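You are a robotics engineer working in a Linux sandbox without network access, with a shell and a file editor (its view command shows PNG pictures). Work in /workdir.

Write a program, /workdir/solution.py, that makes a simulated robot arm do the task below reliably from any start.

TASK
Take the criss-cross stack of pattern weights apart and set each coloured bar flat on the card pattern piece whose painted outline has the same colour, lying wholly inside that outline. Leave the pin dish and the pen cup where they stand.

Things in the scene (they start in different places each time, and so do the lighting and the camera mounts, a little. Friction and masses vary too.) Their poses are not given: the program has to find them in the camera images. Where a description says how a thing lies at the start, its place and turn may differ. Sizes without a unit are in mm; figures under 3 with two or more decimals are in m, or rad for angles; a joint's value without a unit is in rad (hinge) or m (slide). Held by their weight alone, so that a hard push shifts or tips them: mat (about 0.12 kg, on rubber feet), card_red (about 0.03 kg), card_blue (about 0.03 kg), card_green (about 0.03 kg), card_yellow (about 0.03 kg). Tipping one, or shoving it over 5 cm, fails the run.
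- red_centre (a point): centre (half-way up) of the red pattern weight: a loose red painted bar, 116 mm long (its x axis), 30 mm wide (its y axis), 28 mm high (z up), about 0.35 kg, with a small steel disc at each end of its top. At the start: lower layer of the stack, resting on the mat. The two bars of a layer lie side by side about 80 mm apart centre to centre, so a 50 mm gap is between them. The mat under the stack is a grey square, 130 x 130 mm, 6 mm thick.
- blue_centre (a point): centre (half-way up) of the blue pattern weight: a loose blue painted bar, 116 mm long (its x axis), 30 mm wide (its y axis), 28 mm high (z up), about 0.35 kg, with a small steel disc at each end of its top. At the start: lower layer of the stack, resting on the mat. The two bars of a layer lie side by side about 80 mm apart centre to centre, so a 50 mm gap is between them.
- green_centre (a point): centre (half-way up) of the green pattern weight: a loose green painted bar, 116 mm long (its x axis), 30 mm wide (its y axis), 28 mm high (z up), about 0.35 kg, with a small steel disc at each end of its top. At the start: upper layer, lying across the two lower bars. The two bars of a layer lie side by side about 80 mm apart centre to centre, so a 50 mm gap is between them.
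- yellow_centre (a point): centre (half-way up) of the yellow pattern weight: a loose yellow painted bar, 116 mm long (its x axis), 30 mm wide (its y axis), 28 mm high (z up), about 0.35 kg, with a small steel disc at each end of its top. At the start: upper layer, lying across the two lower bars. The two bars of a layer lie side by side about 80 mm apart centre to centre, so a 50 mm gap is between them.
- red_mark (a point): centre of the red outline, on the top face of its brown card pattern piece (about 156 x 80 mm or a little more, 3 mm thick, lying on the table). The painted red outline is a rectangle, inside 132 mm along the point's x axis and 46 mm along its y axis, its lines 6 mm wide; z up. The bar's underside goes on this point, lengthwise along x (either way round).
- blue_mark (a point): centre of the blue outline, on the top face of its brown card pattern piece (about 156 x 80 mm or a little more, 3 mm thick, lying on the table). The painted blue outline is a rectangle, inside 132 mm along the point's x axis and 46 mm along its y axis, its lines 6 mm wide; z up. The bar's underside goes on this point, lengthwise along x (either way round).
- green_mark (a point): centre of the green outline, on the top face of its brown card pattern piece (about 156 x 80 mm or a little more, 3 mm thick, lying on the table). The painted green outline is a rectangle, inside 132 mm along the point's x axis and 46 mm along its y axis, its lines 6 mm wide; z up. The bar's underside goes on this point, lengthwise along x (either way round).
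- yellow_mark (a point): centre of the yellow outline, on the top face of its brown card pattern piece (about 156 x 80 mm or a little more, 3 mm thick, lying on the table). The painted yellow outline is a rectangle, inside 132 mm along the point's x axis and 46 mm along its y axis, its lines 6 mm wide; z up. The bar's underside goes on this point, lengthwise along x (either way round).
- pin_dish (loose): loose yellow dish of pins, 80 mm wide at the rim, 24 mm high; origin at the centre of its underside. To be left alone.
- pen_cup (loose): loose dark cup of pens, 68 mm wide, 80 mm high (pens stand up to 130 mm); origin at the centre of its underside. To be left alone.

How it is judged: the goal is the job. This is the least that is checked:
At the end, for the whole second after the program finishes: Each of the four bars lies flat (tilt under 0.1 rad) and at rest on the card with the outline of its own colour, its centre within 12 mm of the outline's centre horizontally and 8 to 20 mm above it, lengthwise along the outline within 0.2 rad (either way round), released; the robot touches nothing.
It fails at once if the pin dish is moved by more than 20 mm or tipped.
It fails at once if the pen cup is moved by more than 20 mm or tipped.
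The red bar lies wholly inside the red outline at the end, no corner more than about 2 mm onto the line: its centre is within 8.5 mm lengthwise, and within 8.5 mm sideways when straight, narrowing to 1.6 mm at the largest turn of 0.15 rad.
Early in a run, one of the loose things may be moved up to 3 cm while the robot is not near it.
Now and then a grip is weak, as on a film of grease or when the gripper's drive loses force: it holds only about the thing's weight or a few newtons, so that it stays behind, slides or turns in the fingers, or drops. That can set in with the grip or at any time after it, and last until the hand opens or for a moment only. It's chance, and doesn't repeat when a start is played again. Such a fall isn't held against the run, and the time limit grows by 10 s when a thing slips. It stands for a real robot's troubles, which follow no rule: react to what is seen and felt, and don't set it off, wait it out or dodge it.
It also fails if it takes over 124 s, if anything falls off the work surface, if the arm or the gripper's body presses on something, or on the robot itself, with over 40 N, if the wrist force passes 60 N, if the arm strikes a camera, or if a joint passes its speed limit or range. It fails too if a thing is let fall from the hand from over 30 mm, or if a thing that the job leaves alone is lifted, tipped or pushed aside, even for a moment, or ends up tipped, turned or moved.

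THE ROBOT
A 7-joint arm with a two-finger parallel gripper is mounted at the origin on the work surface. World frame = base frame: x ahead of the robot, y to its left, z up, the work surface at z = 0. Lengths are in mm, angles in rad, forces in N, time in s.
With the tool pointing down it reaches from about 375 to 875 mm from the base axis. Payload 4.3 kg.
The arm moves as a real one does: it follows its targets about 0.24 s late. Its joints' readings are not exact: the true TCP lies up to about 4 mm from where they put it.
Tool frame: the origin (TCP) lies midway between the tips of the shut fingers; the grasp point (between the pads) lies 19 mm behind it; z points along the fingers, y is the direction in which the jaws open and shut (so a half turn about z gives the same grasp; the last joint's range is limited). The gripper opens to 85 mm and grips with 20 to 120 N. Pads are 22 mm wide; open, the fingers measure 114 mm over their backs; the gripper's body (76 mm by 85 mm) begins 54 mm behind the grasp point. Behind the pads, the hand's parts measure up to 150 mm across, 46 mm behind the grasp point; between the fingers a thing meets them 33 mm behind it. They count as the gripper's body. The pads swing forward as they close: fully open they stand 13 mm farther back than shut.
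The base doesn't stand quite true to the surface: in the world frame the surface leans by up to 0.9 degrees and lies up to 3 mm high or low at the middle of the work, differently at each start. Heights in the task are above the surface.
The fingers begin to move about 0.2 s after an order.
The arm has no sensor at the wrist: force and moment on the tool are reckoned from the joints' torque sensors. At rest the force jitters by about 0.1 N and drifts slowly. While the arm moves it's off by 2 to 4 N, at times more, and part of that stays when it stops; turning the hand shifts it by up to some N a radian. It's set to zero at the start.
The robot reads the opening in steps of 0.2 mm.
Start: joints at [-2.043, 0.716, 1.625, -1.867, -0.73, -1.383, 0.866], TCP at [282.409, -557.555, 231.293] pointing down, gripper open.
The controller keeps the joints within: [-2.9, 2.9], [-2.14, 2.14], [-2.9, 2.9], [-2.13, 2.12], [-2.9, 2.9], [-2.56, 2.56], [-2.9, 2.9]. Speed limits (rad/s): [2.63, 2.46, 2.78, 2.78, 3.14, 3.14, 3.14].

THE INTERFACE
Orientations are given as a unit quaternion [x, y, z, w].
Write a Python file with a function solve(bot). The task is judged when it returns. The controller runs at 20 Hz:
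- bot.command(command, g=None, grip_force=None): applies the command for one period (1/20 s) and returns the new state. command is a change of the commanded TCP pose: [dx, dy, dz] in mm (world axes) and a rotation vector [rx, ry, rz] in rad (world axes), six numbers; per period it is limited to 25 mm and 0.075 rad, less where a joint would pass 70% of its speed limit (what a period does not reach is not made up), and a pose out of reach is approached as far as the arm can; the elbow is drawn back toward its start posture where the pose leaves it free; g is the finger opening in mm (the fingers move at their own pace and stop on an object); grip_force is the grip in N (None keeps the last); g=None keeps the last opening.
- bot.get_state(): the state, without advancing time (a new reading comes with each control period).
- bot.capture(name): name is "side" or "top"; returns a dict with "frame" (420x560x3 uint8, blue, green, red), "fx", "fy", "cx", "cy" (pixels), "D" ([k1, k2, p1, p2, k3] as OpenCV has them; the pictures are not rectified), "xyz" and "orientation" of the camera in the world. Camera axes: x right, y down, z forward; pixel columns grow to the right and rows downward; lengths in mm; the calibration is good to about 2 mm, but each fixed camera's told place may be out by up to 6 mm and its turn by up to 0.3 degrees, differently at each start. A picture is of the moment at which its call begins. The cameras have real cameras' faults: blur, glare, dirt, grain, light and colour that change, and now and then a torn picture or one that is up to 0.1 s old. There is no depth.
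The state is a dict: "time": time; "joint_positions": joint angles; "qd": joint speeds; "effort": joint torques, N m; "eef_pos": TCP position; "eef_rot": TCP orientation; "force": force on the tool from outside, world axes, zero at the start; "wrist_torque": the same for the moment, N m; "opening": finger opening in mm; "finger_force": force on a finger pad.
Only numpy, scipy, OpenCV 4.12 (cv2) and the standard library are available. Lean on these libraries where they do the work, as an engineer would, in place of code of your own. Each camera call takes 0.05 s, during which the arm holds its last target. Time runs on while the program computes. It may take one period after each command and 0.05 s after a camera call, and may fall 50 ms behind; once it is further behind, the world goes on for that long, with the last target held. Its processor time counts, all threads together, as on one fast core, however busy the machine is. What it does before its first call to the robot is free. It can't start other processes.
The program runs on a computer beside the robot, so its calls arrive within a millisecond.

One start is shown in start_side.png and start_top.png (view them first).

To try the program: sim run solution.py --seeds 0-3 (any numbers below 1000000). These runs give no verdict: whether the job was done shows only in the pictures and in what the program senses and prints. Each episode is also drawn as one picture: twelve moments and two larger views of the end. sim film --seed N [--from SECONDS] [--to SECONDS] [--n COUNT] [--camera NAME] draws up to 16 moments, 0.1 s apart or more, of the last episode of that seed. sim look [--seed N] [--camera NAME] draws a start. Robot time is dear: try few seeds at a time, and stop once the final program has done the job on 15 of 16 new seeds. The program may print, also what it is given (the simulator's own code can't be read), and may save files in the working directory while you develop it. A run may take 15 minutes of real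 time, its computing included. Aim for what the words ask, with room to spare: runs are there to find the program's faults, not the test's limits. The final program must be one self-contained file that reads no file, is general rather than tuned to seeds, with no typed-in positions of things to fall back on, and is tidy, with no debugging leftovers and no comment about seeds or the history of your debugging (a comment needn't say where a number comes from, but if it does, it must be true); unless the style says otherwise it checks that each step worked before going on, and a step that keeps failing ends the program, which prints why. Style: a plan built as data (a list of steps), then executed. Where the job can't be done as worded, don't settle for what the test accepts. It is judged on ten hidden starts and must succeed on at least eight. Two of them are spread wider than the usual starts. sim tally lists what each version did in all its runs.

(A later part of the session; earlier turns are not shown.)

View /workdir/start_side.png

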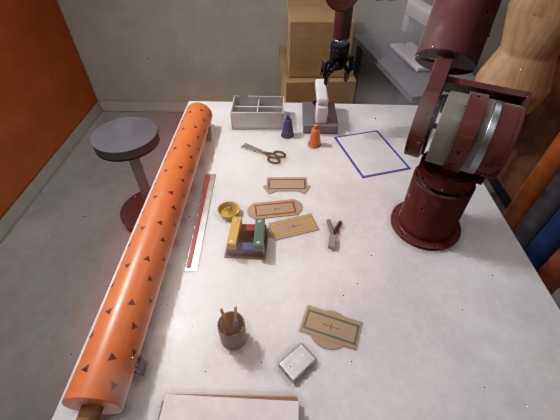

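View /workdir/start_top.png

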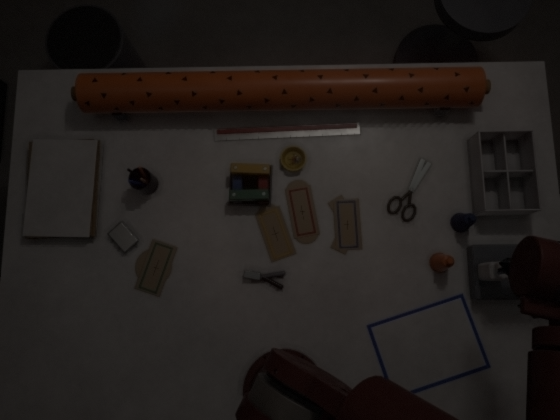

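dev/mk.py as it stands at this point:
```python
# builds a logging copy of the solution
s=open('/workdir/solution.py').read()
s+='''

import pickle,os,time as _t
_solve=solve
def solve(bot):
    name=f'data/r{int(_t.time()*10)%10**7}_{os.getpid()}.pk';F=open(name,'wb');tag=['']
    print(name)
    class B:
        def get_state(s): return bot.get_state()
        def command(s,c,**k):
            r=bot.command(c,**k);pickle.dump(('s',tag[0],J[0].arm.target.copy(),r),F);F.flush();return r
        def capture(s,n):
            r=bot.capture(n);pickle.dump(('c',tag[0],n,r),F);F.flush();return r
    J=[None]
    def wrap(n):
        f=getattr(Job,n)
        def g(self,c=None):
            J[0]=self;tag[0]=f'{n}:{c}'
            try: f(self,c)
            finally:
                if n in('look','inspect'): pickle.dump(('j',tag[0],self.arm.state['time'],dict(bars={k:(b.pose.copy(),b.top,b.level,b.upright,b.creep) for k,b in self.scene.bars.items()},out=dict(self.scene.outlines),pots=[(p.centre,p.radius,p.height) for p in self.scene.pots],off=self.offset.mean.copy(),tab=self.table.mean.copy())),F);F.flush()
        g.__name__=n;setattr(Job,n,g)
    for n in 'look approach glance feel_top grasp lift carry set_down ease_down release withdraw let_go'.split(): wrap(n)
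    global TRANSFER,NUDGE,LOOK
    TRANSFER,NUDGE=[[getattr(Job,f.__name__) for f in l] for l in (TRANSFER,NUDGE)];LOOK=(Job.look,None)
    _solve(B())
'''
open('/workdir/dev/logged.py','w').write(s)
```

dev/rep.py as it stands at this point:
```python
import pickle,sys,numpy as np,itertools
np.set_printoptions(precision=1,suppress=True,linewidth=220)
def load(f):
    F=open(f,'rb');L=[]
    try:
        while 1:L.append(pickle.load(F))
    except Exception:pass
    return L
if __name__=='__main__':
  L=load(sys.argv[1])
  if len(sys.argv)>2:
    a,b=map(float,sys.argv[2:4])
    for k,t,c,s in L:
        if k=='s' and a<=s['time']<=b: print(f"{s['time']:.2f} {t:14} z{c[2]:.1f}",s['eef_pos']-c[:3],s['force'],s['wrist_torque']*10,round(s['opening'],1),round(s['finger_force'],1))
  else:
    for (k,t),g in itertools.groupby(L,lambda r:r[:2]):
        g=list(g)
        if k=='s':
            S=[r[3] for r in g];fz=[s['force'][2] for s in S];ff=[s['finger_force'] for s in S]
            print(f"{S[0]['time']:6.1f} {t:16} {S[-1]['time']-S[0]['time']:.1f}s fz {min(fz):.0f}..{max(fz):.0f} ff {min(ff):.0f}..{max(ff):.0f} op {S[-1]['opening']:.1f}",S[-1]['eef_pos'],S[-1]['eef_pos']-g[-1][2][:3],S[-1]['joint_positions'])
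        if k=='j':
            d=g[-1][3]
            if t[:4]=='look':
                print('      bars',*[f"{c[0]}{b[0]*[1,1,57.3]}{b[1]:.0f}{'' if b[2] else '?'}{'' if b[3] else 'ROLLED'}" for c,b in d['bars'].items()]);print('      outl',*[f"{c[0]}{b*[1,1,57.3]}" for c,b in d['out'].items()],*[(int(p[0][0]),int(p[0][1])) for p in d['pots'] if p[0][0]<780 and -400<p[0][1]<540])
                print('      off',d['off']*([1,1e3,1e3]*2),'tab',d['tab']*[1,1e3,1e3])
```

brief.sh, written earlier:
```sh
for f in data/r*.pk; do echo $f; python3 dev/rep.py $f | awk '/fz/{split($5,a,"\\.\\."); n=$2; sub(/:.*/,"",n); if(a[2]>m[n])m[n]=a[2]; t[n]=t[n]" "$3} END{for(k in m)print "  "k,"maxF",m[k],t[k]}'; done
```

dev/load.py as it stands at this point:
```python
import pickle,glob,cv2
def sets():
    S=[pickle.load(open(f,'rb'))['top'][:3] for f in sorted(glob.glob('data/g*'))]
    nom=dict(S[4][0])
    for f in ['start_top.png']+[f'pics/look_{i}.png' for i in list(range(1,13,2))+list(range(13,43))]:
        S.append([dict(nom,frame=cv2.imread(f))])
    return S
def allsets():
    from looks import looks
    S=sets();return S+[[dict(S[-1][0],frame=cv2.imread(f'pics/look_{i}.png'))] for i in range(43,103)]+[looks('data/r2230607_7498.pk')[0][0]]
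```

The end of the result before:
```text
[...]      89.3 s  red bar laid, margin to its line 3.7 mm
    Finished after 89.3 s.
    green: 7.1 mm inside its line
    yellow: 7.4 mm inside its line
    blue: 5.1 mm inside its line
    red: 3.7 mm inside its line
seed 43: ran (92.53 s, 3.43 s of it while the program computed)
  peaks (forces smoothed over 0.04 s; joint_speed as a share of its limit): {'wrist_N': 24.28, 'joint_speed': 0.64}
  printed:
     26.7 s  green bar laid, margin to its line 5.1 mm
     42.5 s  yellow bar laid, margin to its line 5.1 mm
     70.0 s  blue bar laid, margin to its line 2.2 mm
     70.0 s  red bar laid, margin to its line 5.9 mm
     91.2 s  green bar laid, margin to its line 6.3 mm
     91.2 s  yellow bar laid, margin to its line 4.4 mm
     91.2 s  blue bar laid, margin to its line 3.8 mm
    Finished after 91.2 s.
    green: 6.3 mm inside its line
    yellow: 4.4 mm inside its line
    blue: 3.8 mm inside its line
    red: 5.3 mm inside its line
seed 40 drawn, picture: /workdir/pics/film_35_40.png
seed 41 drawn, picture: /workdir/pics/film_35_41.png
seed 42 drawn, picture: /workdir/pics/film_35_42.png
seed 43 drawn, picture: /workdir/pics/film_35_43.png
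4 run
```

```bash
cd /workdir; sim run solution.py --seeds 44-47 | grep -v "bar laid"
```

```text
seed 44: ran (107.89 s, 3.44 s of it while the program computed)
  peaks (forces smoothed over 0.04 s; joint_speed as a share of its limit): {'wrist_N': 16.4, 'joint_speed': 0.66}
  printed:
    Finished after 106.6 s.
    green: 4.5 mm inside its line
    yellow: 6.7 mm inside its line
    blue: 4.8 mm inside its line
    red: 3.0 mm inside its line
seed 45: ran (82.48 s, 3.93 s of it while the program computed)
  peaks (forces smoothed over 0.04 s; joint_speed as a share of its limit): {'wrist_N': 34.53, 'joint_speed': 0.63}
  printed:
    Finished after 81.2 s.
    green: 6.5 mm inside its line
    yellow: 4.7 mm inside its line
    blue: 4.2 mm inside its line
    red: 4.6 mm inside its line
seed 46: ran (71.29 s, 2.94 s of it while the program computed)
  peaks (forces smoothed over 0.04 s; joint_speed as a share of its limit): {'wrist_N': 21.78, 'joint_speed': 0.66}
  printed:
    Finished after 70.0 s.
    green: 2.2 mm inside its line
    yellow: 4.6 mm inside its line
    blue: 2.9 mm inside its line
    red: 6.7 mm inside its line
seed 47: ran (97.38 s, 4.33 s of it while the program computed)
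  peaks (forces smoothed over 0.04 s; joint_speed as a share of its limit): {'wrist_N': 28.28, 'joint_speed': 0.64}
  printed:
    Finished after 96.1 s.
    green: 7.3 mm inside its line
    yellow: 5.9 mm inside its line
    blue: 4.6 mm inside its line
    red: 3.3 mm inside its line
seed 44 drawn, picture: /workdir/pics/film_39_44.png
seed 45 drawn, picture: /workdir/pics/film_39_45.png
seed 46 drawn, picture: /workdir/pics/film_39_46.png
seed 47 drawn, picture: /workdir/pics/film_39_47.png
4 run
```

```bash
cd /workdir; sim run solution.py --seeds 48-51
```

```text
seed 48: ran (75.46 s, 3.66 s of it while the program computed)
  peaks (forces smoothed over 0.04 s; joint_speed as a share of its limit): {'wrist_N': 44.2, 'joint_speed': 0.6}
  printed:
     26.0 s  green bar laid, margin to its line 2.0 mm
     39.2 s  yellow bar laid, margin to its line 3.6 mm
     63.6 s  blue bar laid, margin to its line 7.3 mm
     63.6 s  red bar laid, margin to its line 6.3 mm
     74.2 s  green bar laid, margin to its line 6.5 mm
    Finished after 74.2 s.
    green: 6.5 mm inside its line
    yellow: 3.0 mm inside its line
    blue: 6.7 mm inside its line
    red: 6.4 mm inside its line
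seed 49: ran (102.05 s, 5.0 s of it while the program computed)
  peaks (forces smoothed over 0.04 s; joint_speed as a share of its limit): {'wrist_N': 25.15, 'joint_speed': 0.62}
  printed:
     24.6 s  green bar laid, margin to its line 6.6 mm
     28.8 s  carry (yellow) failed: the bar has slipped out of the fingers
     41.0 s  carry (yellow) failed: the bar has slipped out of the fingers
     63.4 s  yellow bar laid, margin to its line 5.2 mm
     85.9 s  blue bar laid, margin to its line 6.2 mm
     85.9 s  red bar laid, margin to its line 6.2 mm
    100.8 s  yellow bar laid, margin to its line 6.0 mm
    100.8 s  green bar laid, margin to its line 5.1 mm
    Finished after 100.8 s.
    green: 5.1 mm inside its line
    yellow: 6.0 mm inside its line
    blue: 6.3 mm inside its line
    red: 4.9 mm inside its line
seed 50: ran (91.75 s, 3.85 s of it while the program computed)
  peaks (forces smoothed over 0.04 s; joint_speed as a share of its limit): {'wrist_N': 26.35, 'joint_speed': 0.69}
  printed:
     26.6 s  green bar laid, margin to its line -4.3 mm
     39.4 s  yellow bar laid, margin to its line 4.9 mm
     65.4 s  blue bar laid, margin to its line 5.3 mm
     65.4 s  red bar laid, margin to its line 6.2 mm
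     90.5 s  red bar laid, margin to its line 4.6 mm
     90.5 s  blue bar laid, margin to its line 5.7 mm
     90.5 s  yellow bar laid, margin to its line 5.0 mm
     90.5 s  green bar laid, margin to its line 7.3 mm
    Finished after 90.5 s.
    green: 7.3 mm inside its line
    yellow: 5.0 mm inside its line
    blue: 5.7 mm inside its line
    red: 4.6 mm inside its line
seed 51: ran (97.87 s, 3.92 s of it while the program computed)
  peaks (forces smoothed over 0.04 s; joint_speed as a share of its limit): {'wrist_N': 39.73, 'joint_speed': 0.63}
  printed:
     27.9 s  green bar laid, margin to its line -1.0 mm
     46.4 s  yellow bar laid, margin to its line 3.2 mm
     72.4 s  blue bar laid, margin to its line 4.9 mm
     72.4 s  red bar laid, margin to its line 5.8 mm
     96.6 s  yellow bar laid, margin to its line 5.9 mm
     96.6 s  red bar laid, margin to its line 6.5 mm
     96.6 s  green bar laid, margin to its line 6.0 mm
     96.6 s  blue bar laid, margin to its line 6.4 mm
    Finished after 96.6 s.
    green: 6.0 mm inside its line
    yellow: 5.9 mm inside its line
    blue: 6.4 mm inside its line
    red: 6.5 mm inside its line
seed 48 drawn, picture: /workdir/pics/film_43_48.png
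seed 49 drawn, picture: /workdir/pics/film_43_49.png
seed 50 drawn, picture: /workdir/pics/film_43_50.png
seed 51 drawn, picture: /workdir/pics/film_43_51.png
4 run
```

```bash
cd /workdir; rm data/r2230607_7498.pk; sed -i "s#'data/r2230607_7498.pk'#'data/old/r2230607_7498.pk'#" dev/load.py; python3 dev/mk.py; sim run dev/logged.py --seeds 48 | head -3; bash dev/brief.sh;  python3 dev/rep.py data/r*.pk | grep -E "fz.*\.\.[2-6][0-9] ff|tab" | cut -c1-160
```

```text
seed 48: ran (90.6 s, 3.5 s of it while the program computed)
  peaks (forces smoothed over 0.04 s; joint_speed as a share of its limit): {'wrist_N': 23.45, 'joint_speed': 0.6}
  printed:
data/r2289024_3572.pk
  carry maxF   2.0s 1.9s 2.2s 1.6s 0.3s 0.2s
  approach maxF 2  2.6s 2.6s 2.8s 2.8s 1.4s 3.2s 2.6s
  feel_top maxF 19  6.3s
  lift maxF 16  0.7s 0.5s 0.5s 0.7s 0.7s 0.2s 0.3s
  grasp maxF 19  3.4s 1.4s 1.3s 1.3s 1.3s 1.4s 1.3s
  release maxF 23  0.5s 0.5s 0.5s 0.5s 0.5s 0.5s
  set_down maxF 24  4.9s 3.2s 6.4s 3.3s
  ease_down maxF   0.3s 0.6s
  look maxF 2  0.0s 3.2s 0.0s 1.9s 0.0s 2.6s 0.0s 3.2s 0.0s 1.9s 0.0s
      off [0. 0. 0. 0. 0. 0.] tab [0. 0. 0.]
  16.4 set_down:green   4.9s fz -6..24 ff 21..24 op 29.6 [385.4 230.1   4.4] [-0.1 -0.1 -2.6] [ 0.6  0.7 -0.  -2.1  0.  -0.3  0.8]
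  21.4 release:green    0.5s fz -2..21 ff 0..24 op 45.9 [385.4 230.1  10.7] [ -0.   -0.  -16.2] [ 0.6  0.7 -0.  -2.1  0.  -0.4  0.8]
      off [-3.7  1.9 -2.6  2.8 -3.2  4.6] tab [-4.   4.1 -5.2]
  32.7 set_down:yellow  3.2s fz -6..23 ff 20..23 op 29.6 [ 530.7 -277.8    9.4] [-0.1  0.1 -2.5] [-1.2  0.9  1.1 -2.1 -1.1 -0.9  0.7]
  36.0 release:yellow   0.5s fz -2..23 ff 0..23 op 45.9 [ 531.3 -274.7   14.7] [  0.5   3.2 -17.3] [-1.2  0.9  1.2 -2.1 -1.  -1.   0.7]
      off [-5.3  2.6 -3.   4.6 -2.8 -1.3] tab [-3.7  3.1 -7.8]
      off [-5.3  2.6 -3.   4.6 -2.8 -1.3] tab [-3.7  3.1 -7.8]
      off [-5.9  2.9 -2.4  5.2  0.   0.2] tab [-4.   1.1 -8.8]
      off [-5.9  2.9 -2.4  5.2  0.2  0.1] tab [-4.   1.1 -8.8]
```

```bash
cd /workdir; python3 dev/rep.py data/r*.pk | grep -v -E "bars|outl|off" | cut -c1-120; cat > dev/creepd.py <<'E'
import sys,glob,itertools;sys.path[:0]=['dev']
from rep import *
for f in glob.glob('data/old/r2215*')+glob.glob('data/old/r222*')+glob.glob('data/old/r223*')+glob.glob('data/r*'):
    o=[]
    for (k,t),g in itertools.groupby(load(f),lambda r:r[:2]):
        g=list(g)
        if k=='s' and t[:3] in('set','fee'):
            dz=np.diff([r[2][2] for r in g]);o.append(f"{t[0]}{(abs(dz+.16)<1e-3).sum()*.16:.1f}/{max(r[3]['force'][2] for r in g):.0f}")
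    print(o)
E
python3 dev/creepd.py
```

```text
   0.8 look:None        0.0s fz 0..0 ff 0..0 op 85.3 [ 282.2 -557.5  231.2] [-0.  -0.1  0.3] [-2.   0.7  1.6 -1.9 -0.7 -
   0.9 approach:green   2.6s fz -2..1 ff 0..0 op 0.0 [526.2  18.   88.4] [1.5 3.2 6.4] [-0.4  0.5  0.7 -2.1 -0.5 -0.7  2
   3.5 feel_top:green   6.3s fz -2..19 ff 0..9 op 58.0 [523.6  14.4  62.4] [-1.1 -0.3 -0.2] [-0.4  0.6  0.6 -2.1 -0.6 -0
  10.2 grasp:green      3.4s fz -3..3 ff 0..22 op 29.6 [524.4  14.7  37.3] [-0.3 -0.  -0.8] [-0.3  0.6  0.6 -2.1 -0.6 -0
  13.6 lift:green       0.7s fz -5..-3 ff 21..21 op 29.6 [526.5  14.3  83.9] [ 1.8 -0.4 -6. ] [-0.4  0.5  0.6 -2.1 -0.5 
  14.4 carry:green      2.0s fz -5..-1 ff 21..21 op 29.6 [386.2 226.3  89.9] [ 0.8 -3.9  0.3] [ 0.6  0.5  0.  -2.1 -0.  
  16.4 set_down:green   4.9s fz -6..24 ff 21..24 op 29.6 [385.4 230.1   4.4] [-0.1 -0.1 -2.6] [ 0.6  0.7 -0.  -2.1  0.  
  21.4 release:green    0.5s fz -2..21 ff 0..24 op 45.9 [385.4 230.1  10.7] [ -0.   -0.  -16.2] [ 0.6  0.7 -0.  -2.1  0.
  21.9 look:None        3.2s fz -4..1 ff 0..0 op 45.9 [ 290.2 -554.   235.5] [8.  3.4 4.6] [-1.4  0.5  0.6 -1.6 -0.3 -1.
  26.0 look:None        0.0s fz -0..-0 ff 0..0 op 45.9 [ 283.1 -556.7  231.3] [0.8 0.6 0.4] [-1.5  0.5  0.7 -1.7 -0.3 -1
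  26.0 approach:yellow  2.6s fz -2..2 ff 0..0 op 60.5 [596.6  22.2  79.6] [-0.6 -1.9  5.6] [-0.6  0.7  1.  -2.  -0.7 -0.
  28.7 grasp:yellow     1.4s fz -2..16 ff 0..22 op 29.6 [597.9  24.9  37.8] [ 0.7  0.8 -0.7] [-0.5  0.7  0.9 -2.  -0.8 -
  30.2 lift:yellow      0.5s fz -6..13 ff 20..22 op 29.6 [596.5  26.3  58.1] [-0.8  2.2 -3.7] [-0.5  0.7  0.9 -2.  -0.8 
  30.7 carry:yellow     1.9s fz -5..-2 ff 20..20 op 29.6 [ 534.1 -277.5   65.2] [3.3 0.4 2.1] [-1.2  0.8  1.2 -2.1 -0.9 
  32.7 set_down:yellow  3.2s fz -6..23 ff 20..23 op 29.6 [ 530.7 -277.8    9.4] [-0.1  0.1 -2.5] [-1.2  0.9  1.1 -2.1 -1
  36.0 release:yellow   0.5s fz -2..23 ff 0..23 op 45.9 [ 531.3 -274.7   14.7] [  0.5   3.2 -17.3] [-1.2  0.9  1.2 -2.1 
  36.6 look:None        1.9s fz -3..2 ff 0..0 op 45.9 [ 287.6 -552.9  232.3] [5.4 4.5 1.4] [-1.9  0.5  1.3 -1.8 -0.6 -1.
  39.5 look:None        0.0s fz -2..-2 ff 0..0 op 45.9 [ 282.7 -557.7  231.5] [ 0.4 -0.3  0.6] [-1.9  0.6  1.3 -1.8 -0.6
  39.5 approach:blue    2.8s fz -2..2 ff 0..0 op 52.6 [549.1  64.6  51.3] [-3.3  3.6  5.9] [-0.5  0.7  0.9 -2.1 -0.8 -0.
  42.3 grasp:blue       1.3s fz -2..14 ff 0..22 op 29.6 [552.5  61.    9.7] [ 0.1  0.  -0.6] [-0.4  0.7  0.8 -2.1 -0.9 -
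  43.7 lift:blue        0.5s fz -4..10 ff 0..22 op 17.0 [553.5  62.5  36.8] [  1.    1.5 -21.4] [-0.4  0.7  0.9 -2.1 -0.
  44.2 look:None        2.6s fz -3..1 ff 0..0 op 0.0 [ 289.6 -552.5  233.2] [7.4 4.9 2.2] [-1.7  0.5  1.  -1.7 -0.4 -1.1
  47.4 look:None        0.0s fz 1..1 ff 0..0 op 0.0 [ 283.1 -557.3  231.5] [0.9 0.1 0.5] [-1.7  0.5  1.  -1.8 -0.5 -1.2 
  47.5 approach:blue    2.8s fz -2..2 ff 0..0 op 52.6 [549.3  64.5  51.7] [-2.6 -0.4  6.4] [-0.5  0.7  0.9 -2.1 -0.8 -0.
  50.3 grasp:blue       1.3s fz -1..14 ff 0..23 op 29.6 [551.1  64.8   9.4] [-0.9 -0.1 -0.9] [-0.4  0.7  0.8 -2.1 -0.9 -
  51.6 lift:blue        0.7s fz -5..9 ff 21..25 op 29.3 [554.1  64.2  55.7] [ 2.1 -0.6 -5.6] [-0.5  0.6  0.9 -2.1 -0.8 -
  52.4 carry:blue       2.2s fz -6..-1 ff 25..25 op 29.3 [ 548.1 -170.9   62.9] [-2.6  3.  -0.3] [-0.2  0.7  0.  -1.7 -0
  54.7 set_down:blue    6.4s fz -5..16 ff 25..27 op 29.3 [ 550.9 -173.9   11.9] [ 0.1 -0.  -2.6] [-0.6  0.7  0.6 -2.  -0
  61.1 release:blue     0.5s fz -2..13 ff 0..27 op 45.9 [ 550.2 -173.8   18.3] [ -0.5   0.1 -16.2] [-0.6  0.7  0.6 -2.  
  61.6 approach:red     1.4s fz -2..2 ff 0..0 op 52.4 [560.2 -21.   50.8] [-0.9 -2.5  4.9] [-0.5  0.6  0.7 -2.1 -0.7 -0.
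  63.1 grasp:red        1.3s fz -1..17 ff 0..24 op 29.6 [561.  -18.4  10.3] [-0.2  0.2 -0.6] [-0.5  0.7  0.7 -2.1 -0.8 -
  64.4 lift:red         0.7s fz -5..16 ff 21..24 op 29.6 [559.4 -19.2  54. ] [-1.7 -0.6 -5.3] [-0.5  0.6  0.7 -2.1 -0.7 
  65.2 carry:red        1.6s fz -5..-1 ff 21..21 op 29.6 [569.1 223.5  57.8] [-3.  -1.3  0.3] [-0.1  0.7  0.7 -1.9 -0.6 
  66.8 set_down:red     3.3s fz -4..15 ff 21..23 op 29.6 [572.1 224.8   4.6] [ 0.  -0.  -2.5] [-0.2  0.8  0.9 -2.  -0.9 
  70.2 release:red      0.5s fz -5..1 ff 0..22 op 45.9 [571.9 224.2  10.6] [ -0.2  -0.7 -16.5] [-0.2  0.8  0.9 -2.  -0.9
  70.8 look:None        3.2s fz -3..1 ff 0..0 op 45.9 [ 286.1 -551.4  232. ] [3.9 6.  1.1] [-1.8  0.5  1.2 -1.8 -0.5 -1.
  74.8 look:None        0.0s fz -0..-0 ff 0..0 op 45.9 [ 282.8 -557.9  231.9] [ 0.6 -0.5  1. ] [-1.9  0.5  1.2 -1.8 -0.5
  74.8 approach:green   3.2s fz -3..2 ff 0..0 op 52.0 [382.7 230.7  45.2] [-5.6  1.7  4.9] [ 0.6  0.6  0.1 -2.1 -0.1 -0.
  78.1 grasp:green      1.4s fz -2..19 ff 0..22 op 29.6 [388.1 229.    4.6] [-0.1 -0.  -0.7] [ 0.6  0.7  0.  -2.1 -0.1 -
  79.5 lift:green       0.2s fz -4..-2 ff 20..20 op 29.6 [388.8 229.5   5.7] [ 0.6  0.5 -3.1] [ 0.6  0.7  0.  -2.1 -0.1 
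  79.8 carry:green      0.3s fz -5..-3 ff 20..20 op 29.6 [381.8 233.6   9.8] [ 3.4 -1.8  0.9] [ 0.6  0.7  0.  -2.1 -0.  
  80.2 ease_down:green  0.3s fz -5..-4 ff 20..20 op 29.6 [378.1 235.4   9.1] [-0.3 -0.   2.2] [ 0.7  0.7  0.  -2.1 -0.  
  80.5 release:green    0.5s fz -5..-1 ff 0..20 op 45.9 [378.4 234.9   9.7] [ -0.1  -0.5 -17.1] [ 0.7  0.7  0.  -2.1 -0.
  81.1 approach:yellow  2.6s fz -3..2 ff 0..0 op 52.0 [ 537.3 -280.6   52.3] [ 3.  -1.4  7.2] [-0.7  0.7  0.5 -1.8 -0.4 
  83.7 grasp:yellow     1.3s fz -2..2 ff 0..22 op 29.6 [ 535.5 -279.    10.2] [1.2 0.2 0.2] [-0.9  0.8  0.6 -1.9 -0.7 -0
  85.0 lift:yellow      0.3s fz -4..-2 ff 21..21 op 29.6 [ 534.  -278.6   11.3] [-0.4  0.6 -2.3] [-0.9  0.8  0.7 -1.9 -0
  85.4 carry:yellow     0.2s fz -4..-3 ff 21..21 op 29.6 [ 531.5 -277.2   13.1] [ 1.2 -2.5 -0.5] [-0.9  0.8  0.7 -1.9 -0
  85.7 ease_down:yellow 0.6s fz -5..-3 ff 21..21 op 29.6 [ 530.5 -275.3   13.3] [ 0.3 -0.7  1.6] [-0.9  0.8  0.7 -2.  -0
  86.3 release:yellow   0.5s fz -4..1 ff 0..21 op 45.9 [ 530.1 -274.4   14.5] [ -0.1   0.3 -17.2] [-0.9  0.8  0.7 -2.  -
  86.9 look:None        1.9s fz -3..2 ff 0..0 op 45.9 [ 286.8 -550.8  232.5] [4.5 6.6 1.6] [-1.7  0.5  1.  -1.7 -0.4 -1.
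  89.3 look:None        0.0s fz -1..-1 ff 0..0 op 45.9 [ 282.6 -557.   231.3] [0.3 0.4 0.4] [-1.7  0.5  1.  -1.8 -0.5 -1
['f12.3/11', 's3.2/5', 's4.6/6', 's15.7/15', 's5.3/20']
['f10.7/13', 's5.9/3', 's12.8/2', 's6.9/11', 's6.7/12']
['f11.2/18', 's12.0/4', 's6.1/8', 's7.8/25', 's6.9/17']
['f13.1/16', 's7.4/18', 's8.0/19', 's6.7/12', 's3.8/30']
['f13.6/15', 'f11.8/6', 's5.8/1', 's9.9/7', 'f7.4/20', 's5.0/28', 's6.9/29']
[]
['f12.8/18', 's8.0/12', 's4.8/17', 's4.6/12', 's4.2/23', 's4.5/9']
['f14.6/19', 's10.2/24', 's6.6/23', 's16.8/16', 's6.9/15']
```

```bash
cd /workdir; python3 dev/rep.py data/r*.pk 63.7 64.8 | cut -c1-120;echo; python3 dev/rep.py data/r*.pk 78.8 79.8 | cut -c1-120; echo; python3 dev/rep.py data/r*.pk 84.4 85.3 | cut -c1-120
```

```text
63.71 grasp:red      z9.8 [-0.4  0.  11.7] [-1.7  0.7 -0.3] [-0.8 -1.7  1.3] 52.4 0.0
63.76 grasp:red      z9.1 [-0.3  0.2  9.7] [-1.3  1.7 -0.4] [-1.9 -1.4  1.1] 52.4 0.0
63.81 grasp:red      z9.0 [-0.3  0.2  7.2] [-3.1  2.2  0.3] [-2.  -3.3  2.5] 52.4 0.0
63.86 grasp:red      z9.0 [-0.3  0.1  5. ] [-2.8  2.6  0.4] [-2.5 -3.   2.3] 52.4 0.0
63.91 grasp:red      z9.0 [-0.5 -0.   3.3] [-3.   1.2  0.2] [-1.1 -3.2  2.3] 52.4 0.0
63.96 grasp:red      z9.0 [-0.6 -0.   2.2] [-3.3  2.3  0.1] [-2.3 -3.4  2.6] 52.4 0.0
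64.01 grasp:red      z11.0 [-0.5  0.1 -0.5] [-2.5  3.1  0.3] [-3.2 -2.6  2.1] 52.4 0.0
64.06 grasp:red      z11.0 [-0.3  0.2 -0.7] [-2.5  2.4  0. ] [-2.4 -2.7  2.1] 52.4 0.0
64.11 grasp:red      z11.0 [-0.2  0.2 -0.7] [-2.2  2.2  0.3] [-2.2 -2.2  1.8] 52.4 0.0
64.16 grasp:red      z11.0 [-0.2  0.2 -0.7] [-2.1  2.2  0.2] [-2.3 -2.2  1.8] 52.4 0.0
64.21 grasp:red      z11.0 [-0.2  0.2 -0.7] [-2.1  2.1  0. ] [-2.2 -2.2  1.8] 46.6 0.0
64.26 grasp:red      z11.0 [-0.2  0.2 -0.7] [-2.1  2.1  0.1] [-2.2 -2.2  1.7] 39.2 0.0
64.31 grasp:red      z11.0 [-0.2  0.2 -0.7] [-2.   2.1 -0. ] [-2.2 -2.3  1.7] 31.6 0.0
64.36 grasp:red      z11.0 [-0.2  0.2 -0.6] [-4.4  3.  17.4] [-1.5  1.1  0.9] 29.6 23.6
64.41 lift:red       z11.4 [-0.2  0.2 -1.1] [-4.5  2.7 16.1] [-1.6  1.3  0.8] 29.6 23.5
64.46 lift:red       z13.2 [-0.2  0.2 -2.9] [-4.5  2.6 15.9] [-2.1  1.2  0.9] 29.6 23.5
64.51 lift:red       z16.9 [-0.2  0.2 -6.5] [-4.4  3.4  6.6] [-1.3  0.6  1.5] 29.6 22.3
64.56 lift:red       z22.0 [  0.    0.1 -11.3] [-2.5  2.9 -3.2] [-4.  -2.2  2. ] 29.6 21.0
64.61 lift:red       z27.5 [  0.5   0.4 -15.9] [-2.2  2.1 -4.2] [-3.3 -2.6  2. ] 29.6 21.0
64.66 lift:red       z33.0 [  0.5   1.  -19.6] [-1.5  2.3 -4. ] [-3.  -2.2  1.5] 29.6 21.0
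64.71 lift:red       z38.5 [ -0.2   1.4 -22.1] [-1.4  1.9 -2.8] [-1.8 -1.4  1.2] 29.6 21.0
64.76 lift:red       z44.0 [ -0.8   1.7 -23.5] [-2.   2.3 -4.7] [-3.8 -1.4  1.5] 29.6 21.0

78.80 grasp:green    z3.5 [-1.7 -1.   9.5] [-1.7  2.  -0.5] [-2.5 -1.6  1.7] 52.0 0.0
78.85 grasp:green    z3.3 [-1.7 -1.   7.2] [-2.2  3.1 -0.3] [-3.4 -2.3  2.5] 52.0 0.0
78.90 grasp:green    z3.3 [-1.7 -1.1  5. ] [-2.4  2.7 -1.5] [-3.8 -2.3  2.4] 52.0 0.0
78.95 grasp:green    z3.3 [-1.8 -1.2  3.2] [-1.4  2.9 -0.1] [-3.2 -1.5  1.8] 52.0 0.0
79.00 grasp:green    z3.3 [-1.9 -1.3  2. ] [-1.2  2.6  0.6] [-2.3 -1.4  1.5] 52.0 0.0
79.05 grasp:green    z3.3 [-1.7 -1.2  1.3] [-1.6  3.5 -0.2] [-4.  -1.5  2.1] 52.0 0.0
79.10 grasp:green    z5.3 [-1.2 -0.8 -0.9] [-1.5  2.8 -0.2] [-3.1 -1.5  1.7] 52.0 0.0
79.15 grasp:green    z5.3 [-0.6 -0.4 -0.9] [-0.6  2.   0.1] [-1.9 -0.8  0.9] 52.0 0.0
79.20 grasp:green    z5.3 [-0.3 -0.2 -0.8] [-1.3  1.8  0.7] [-1.6 -1.6  1.4] 52.0 0.0
79.25 grasp:green    z5.3 [-0.2 -0.  -0.8] [-1.7  1.9  0.9] [-1.4 -2.1  1.8] 52.0 0.0
79.30 grasp:green    z5.3 [-0.1 -0.  -0.8] [-1.7  2.3  0.5] [-1.9 -2.1  1.8] 46.1 0.0
79.35 grasp:green    z5.3 [-0.1 -0.  -0.8] [-1.7  2.2  0.8] [-1.9 -2.   1.9] 38.8 0.0
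79.40 grasp:green    z5.3 [-0.1 -0.  -0.8] [-1.8  2.2  0.6] [-1.9 -2.   1.8] 31.4 0.0
79.45 grasp:green    z5.3 [-0.1 -0.  -0.7] [-8.1  2.1 18.9] [-3.4  8.5  1.3] 29.6 22.5
79.50 lift:green     z5.6 [-0.   0.  -0.9] [-2.3  1.5 -2.4] [-0.9 -2.9  2.1] 29.6 20.0
79.55 lift:green     z6.5 [ 0.   0.1 -1.7] [-2.6  1.4 -2.6] [-1.4 -2.7  2.2] 29.6 20.0
79.60 lift:green     z7.7 [ 0.1  0.1 -2.7] [-2.2  2.1 -3.1] [-2.3 -2.3  2.1] 29.6 20.0
79.65 lift:green     z8.5 [ 0.3  0.2 -3.3] [-2.   1.4 -4.3] [-2.5 -1.6  1.7] 29.6 20.0
79.70 lift:green     z8.8 [ 0.6  0.5 -3.1] [-2.2  1.8 -3.8] [-2.1 -2.4  2.1] 29.6 20.0
79.75 carry:green    z8.8 [ 1.3  0.  -2.4] [-1.1  2.4 -2.8] [-2.3 -1.6  1.5] 29.6 20.0
79.80 carry:green    z8.8 [ 3.4 -1.7 -1.5] [-1.1  1.9 -3.3] [-2.5 -0.9  1.3] 29.6 20.0

84.40 grasp:yellow   z8.1 [-0.4  0.   9.9] [-0.1  2.1  0.6] [-1.9 -0.4  0.8] 52.0 0.0
84.45 grasp:yellow   z8.0 [-0.3  0.   7.5] [-0.5  2.6  0.7] [-2.2 -0.8  1.2] 52.0 0.0
84.50 grasp:yellow   z8.0 [-0.4 -0.   5.2] [-2.3 -0.1  1.2] [ 1.1 -2.8  1.5] 52.0 0.0
84.55 grasp:yellow   z8.0 [-0.6  0.1  3.4] [-1.6  0.6 -1.2] [-1.2 -1.4  1.3] 52.0 0.0
84.60 grasp:yellow   z8.0 [-0.7  0.1  2.1] [-1.6 -0.2 -0.3] [ 0.2 -1.6  1. ] 52.0 0.0
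84.65 grasp:yellow   z10.0 [-0.5  0.2 -0.6] [-1.9  1.1 -0.2] [-1.2 -1.7  1.5] 52.0 0.0
84.70 grasp:yellow   z10.0 [-0.1  0.3 -0.8] [-2.3  1.6 -0.8] [-2.1 -2.2  2.1] 52.0 0.0
84.75 grasp:yellow   z10.0 [ 0.6  0.3 -0.7] [-1.3  1.4 -0.9] [-2.3 -1.2  1.4] 52.0 0.0
84.80 grasp:yellow   z10.0 [ 1.3  0.5 -0.5] [-0.9  0.6 -1.1] [-1.5 -0.7  0.8] 52.0 0.0
84.85 grasp:yellow   z10.0 [ 2.   0.7 -0.3] [-1.3  1.7 -0.5] [-2.1 -1.7  1.7] 46.1 0.0
84.90 grasp:yellow   z10.0 [ 2.1  0.7 -0.2] [-1.3  1.8 -0.7] [-2.2 -1.5  1.5] 38.8 0.0
84.95 grasp:yellow   z10.0 [1.6 0.5 0. ] [-1.3  1.7  0.5] [-4.2 -2.   1.6] 31.4 0.7
85.00 grasp:yellow   z10.0 [1.2 0.2 0.2] [-0.1  1.4 -2. ] [-2.2 -2.6  1.3] 29.6 21.5
85.05 lift:yellow    z10.3 [0.9 0.1 0. ] [-0.9  2.  -3.2] [-2.6 -1.1  1.4] 29.6 21.4
85.10 lift:yellow    z11.2 [ 0.6  0.  -0.8] [-1.3  2.1 -2.8] [-2.1 -1.4  1.5] 29.6 21.4
85.15 lift:yellow    z12.4 [ 0.4 -0.1 -1.9] [-0.8  2.2 -2.2] [-1.5 -1.1  1.2] 29.6 21.4
85.20 lift:yellow    z13.4 [ 0.1 -0.1 -2.7] [-0.3  2.5 -3. ] [-2.6 -0.4  0.9] 29.6 21.4
85.25 lift:yellow    z13.7 [-0.1  0.1 -2.8] [ 0.2  2.  -3.5] [-2.3  0.4  0.4] 29.6 21.4
85.30 lift:yellow    z13.7 [-0.3  0.3 -2.6] [ 0.1  2.2 -3.6] [-2.6  0.3  0.6] 29.6 21.4
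```

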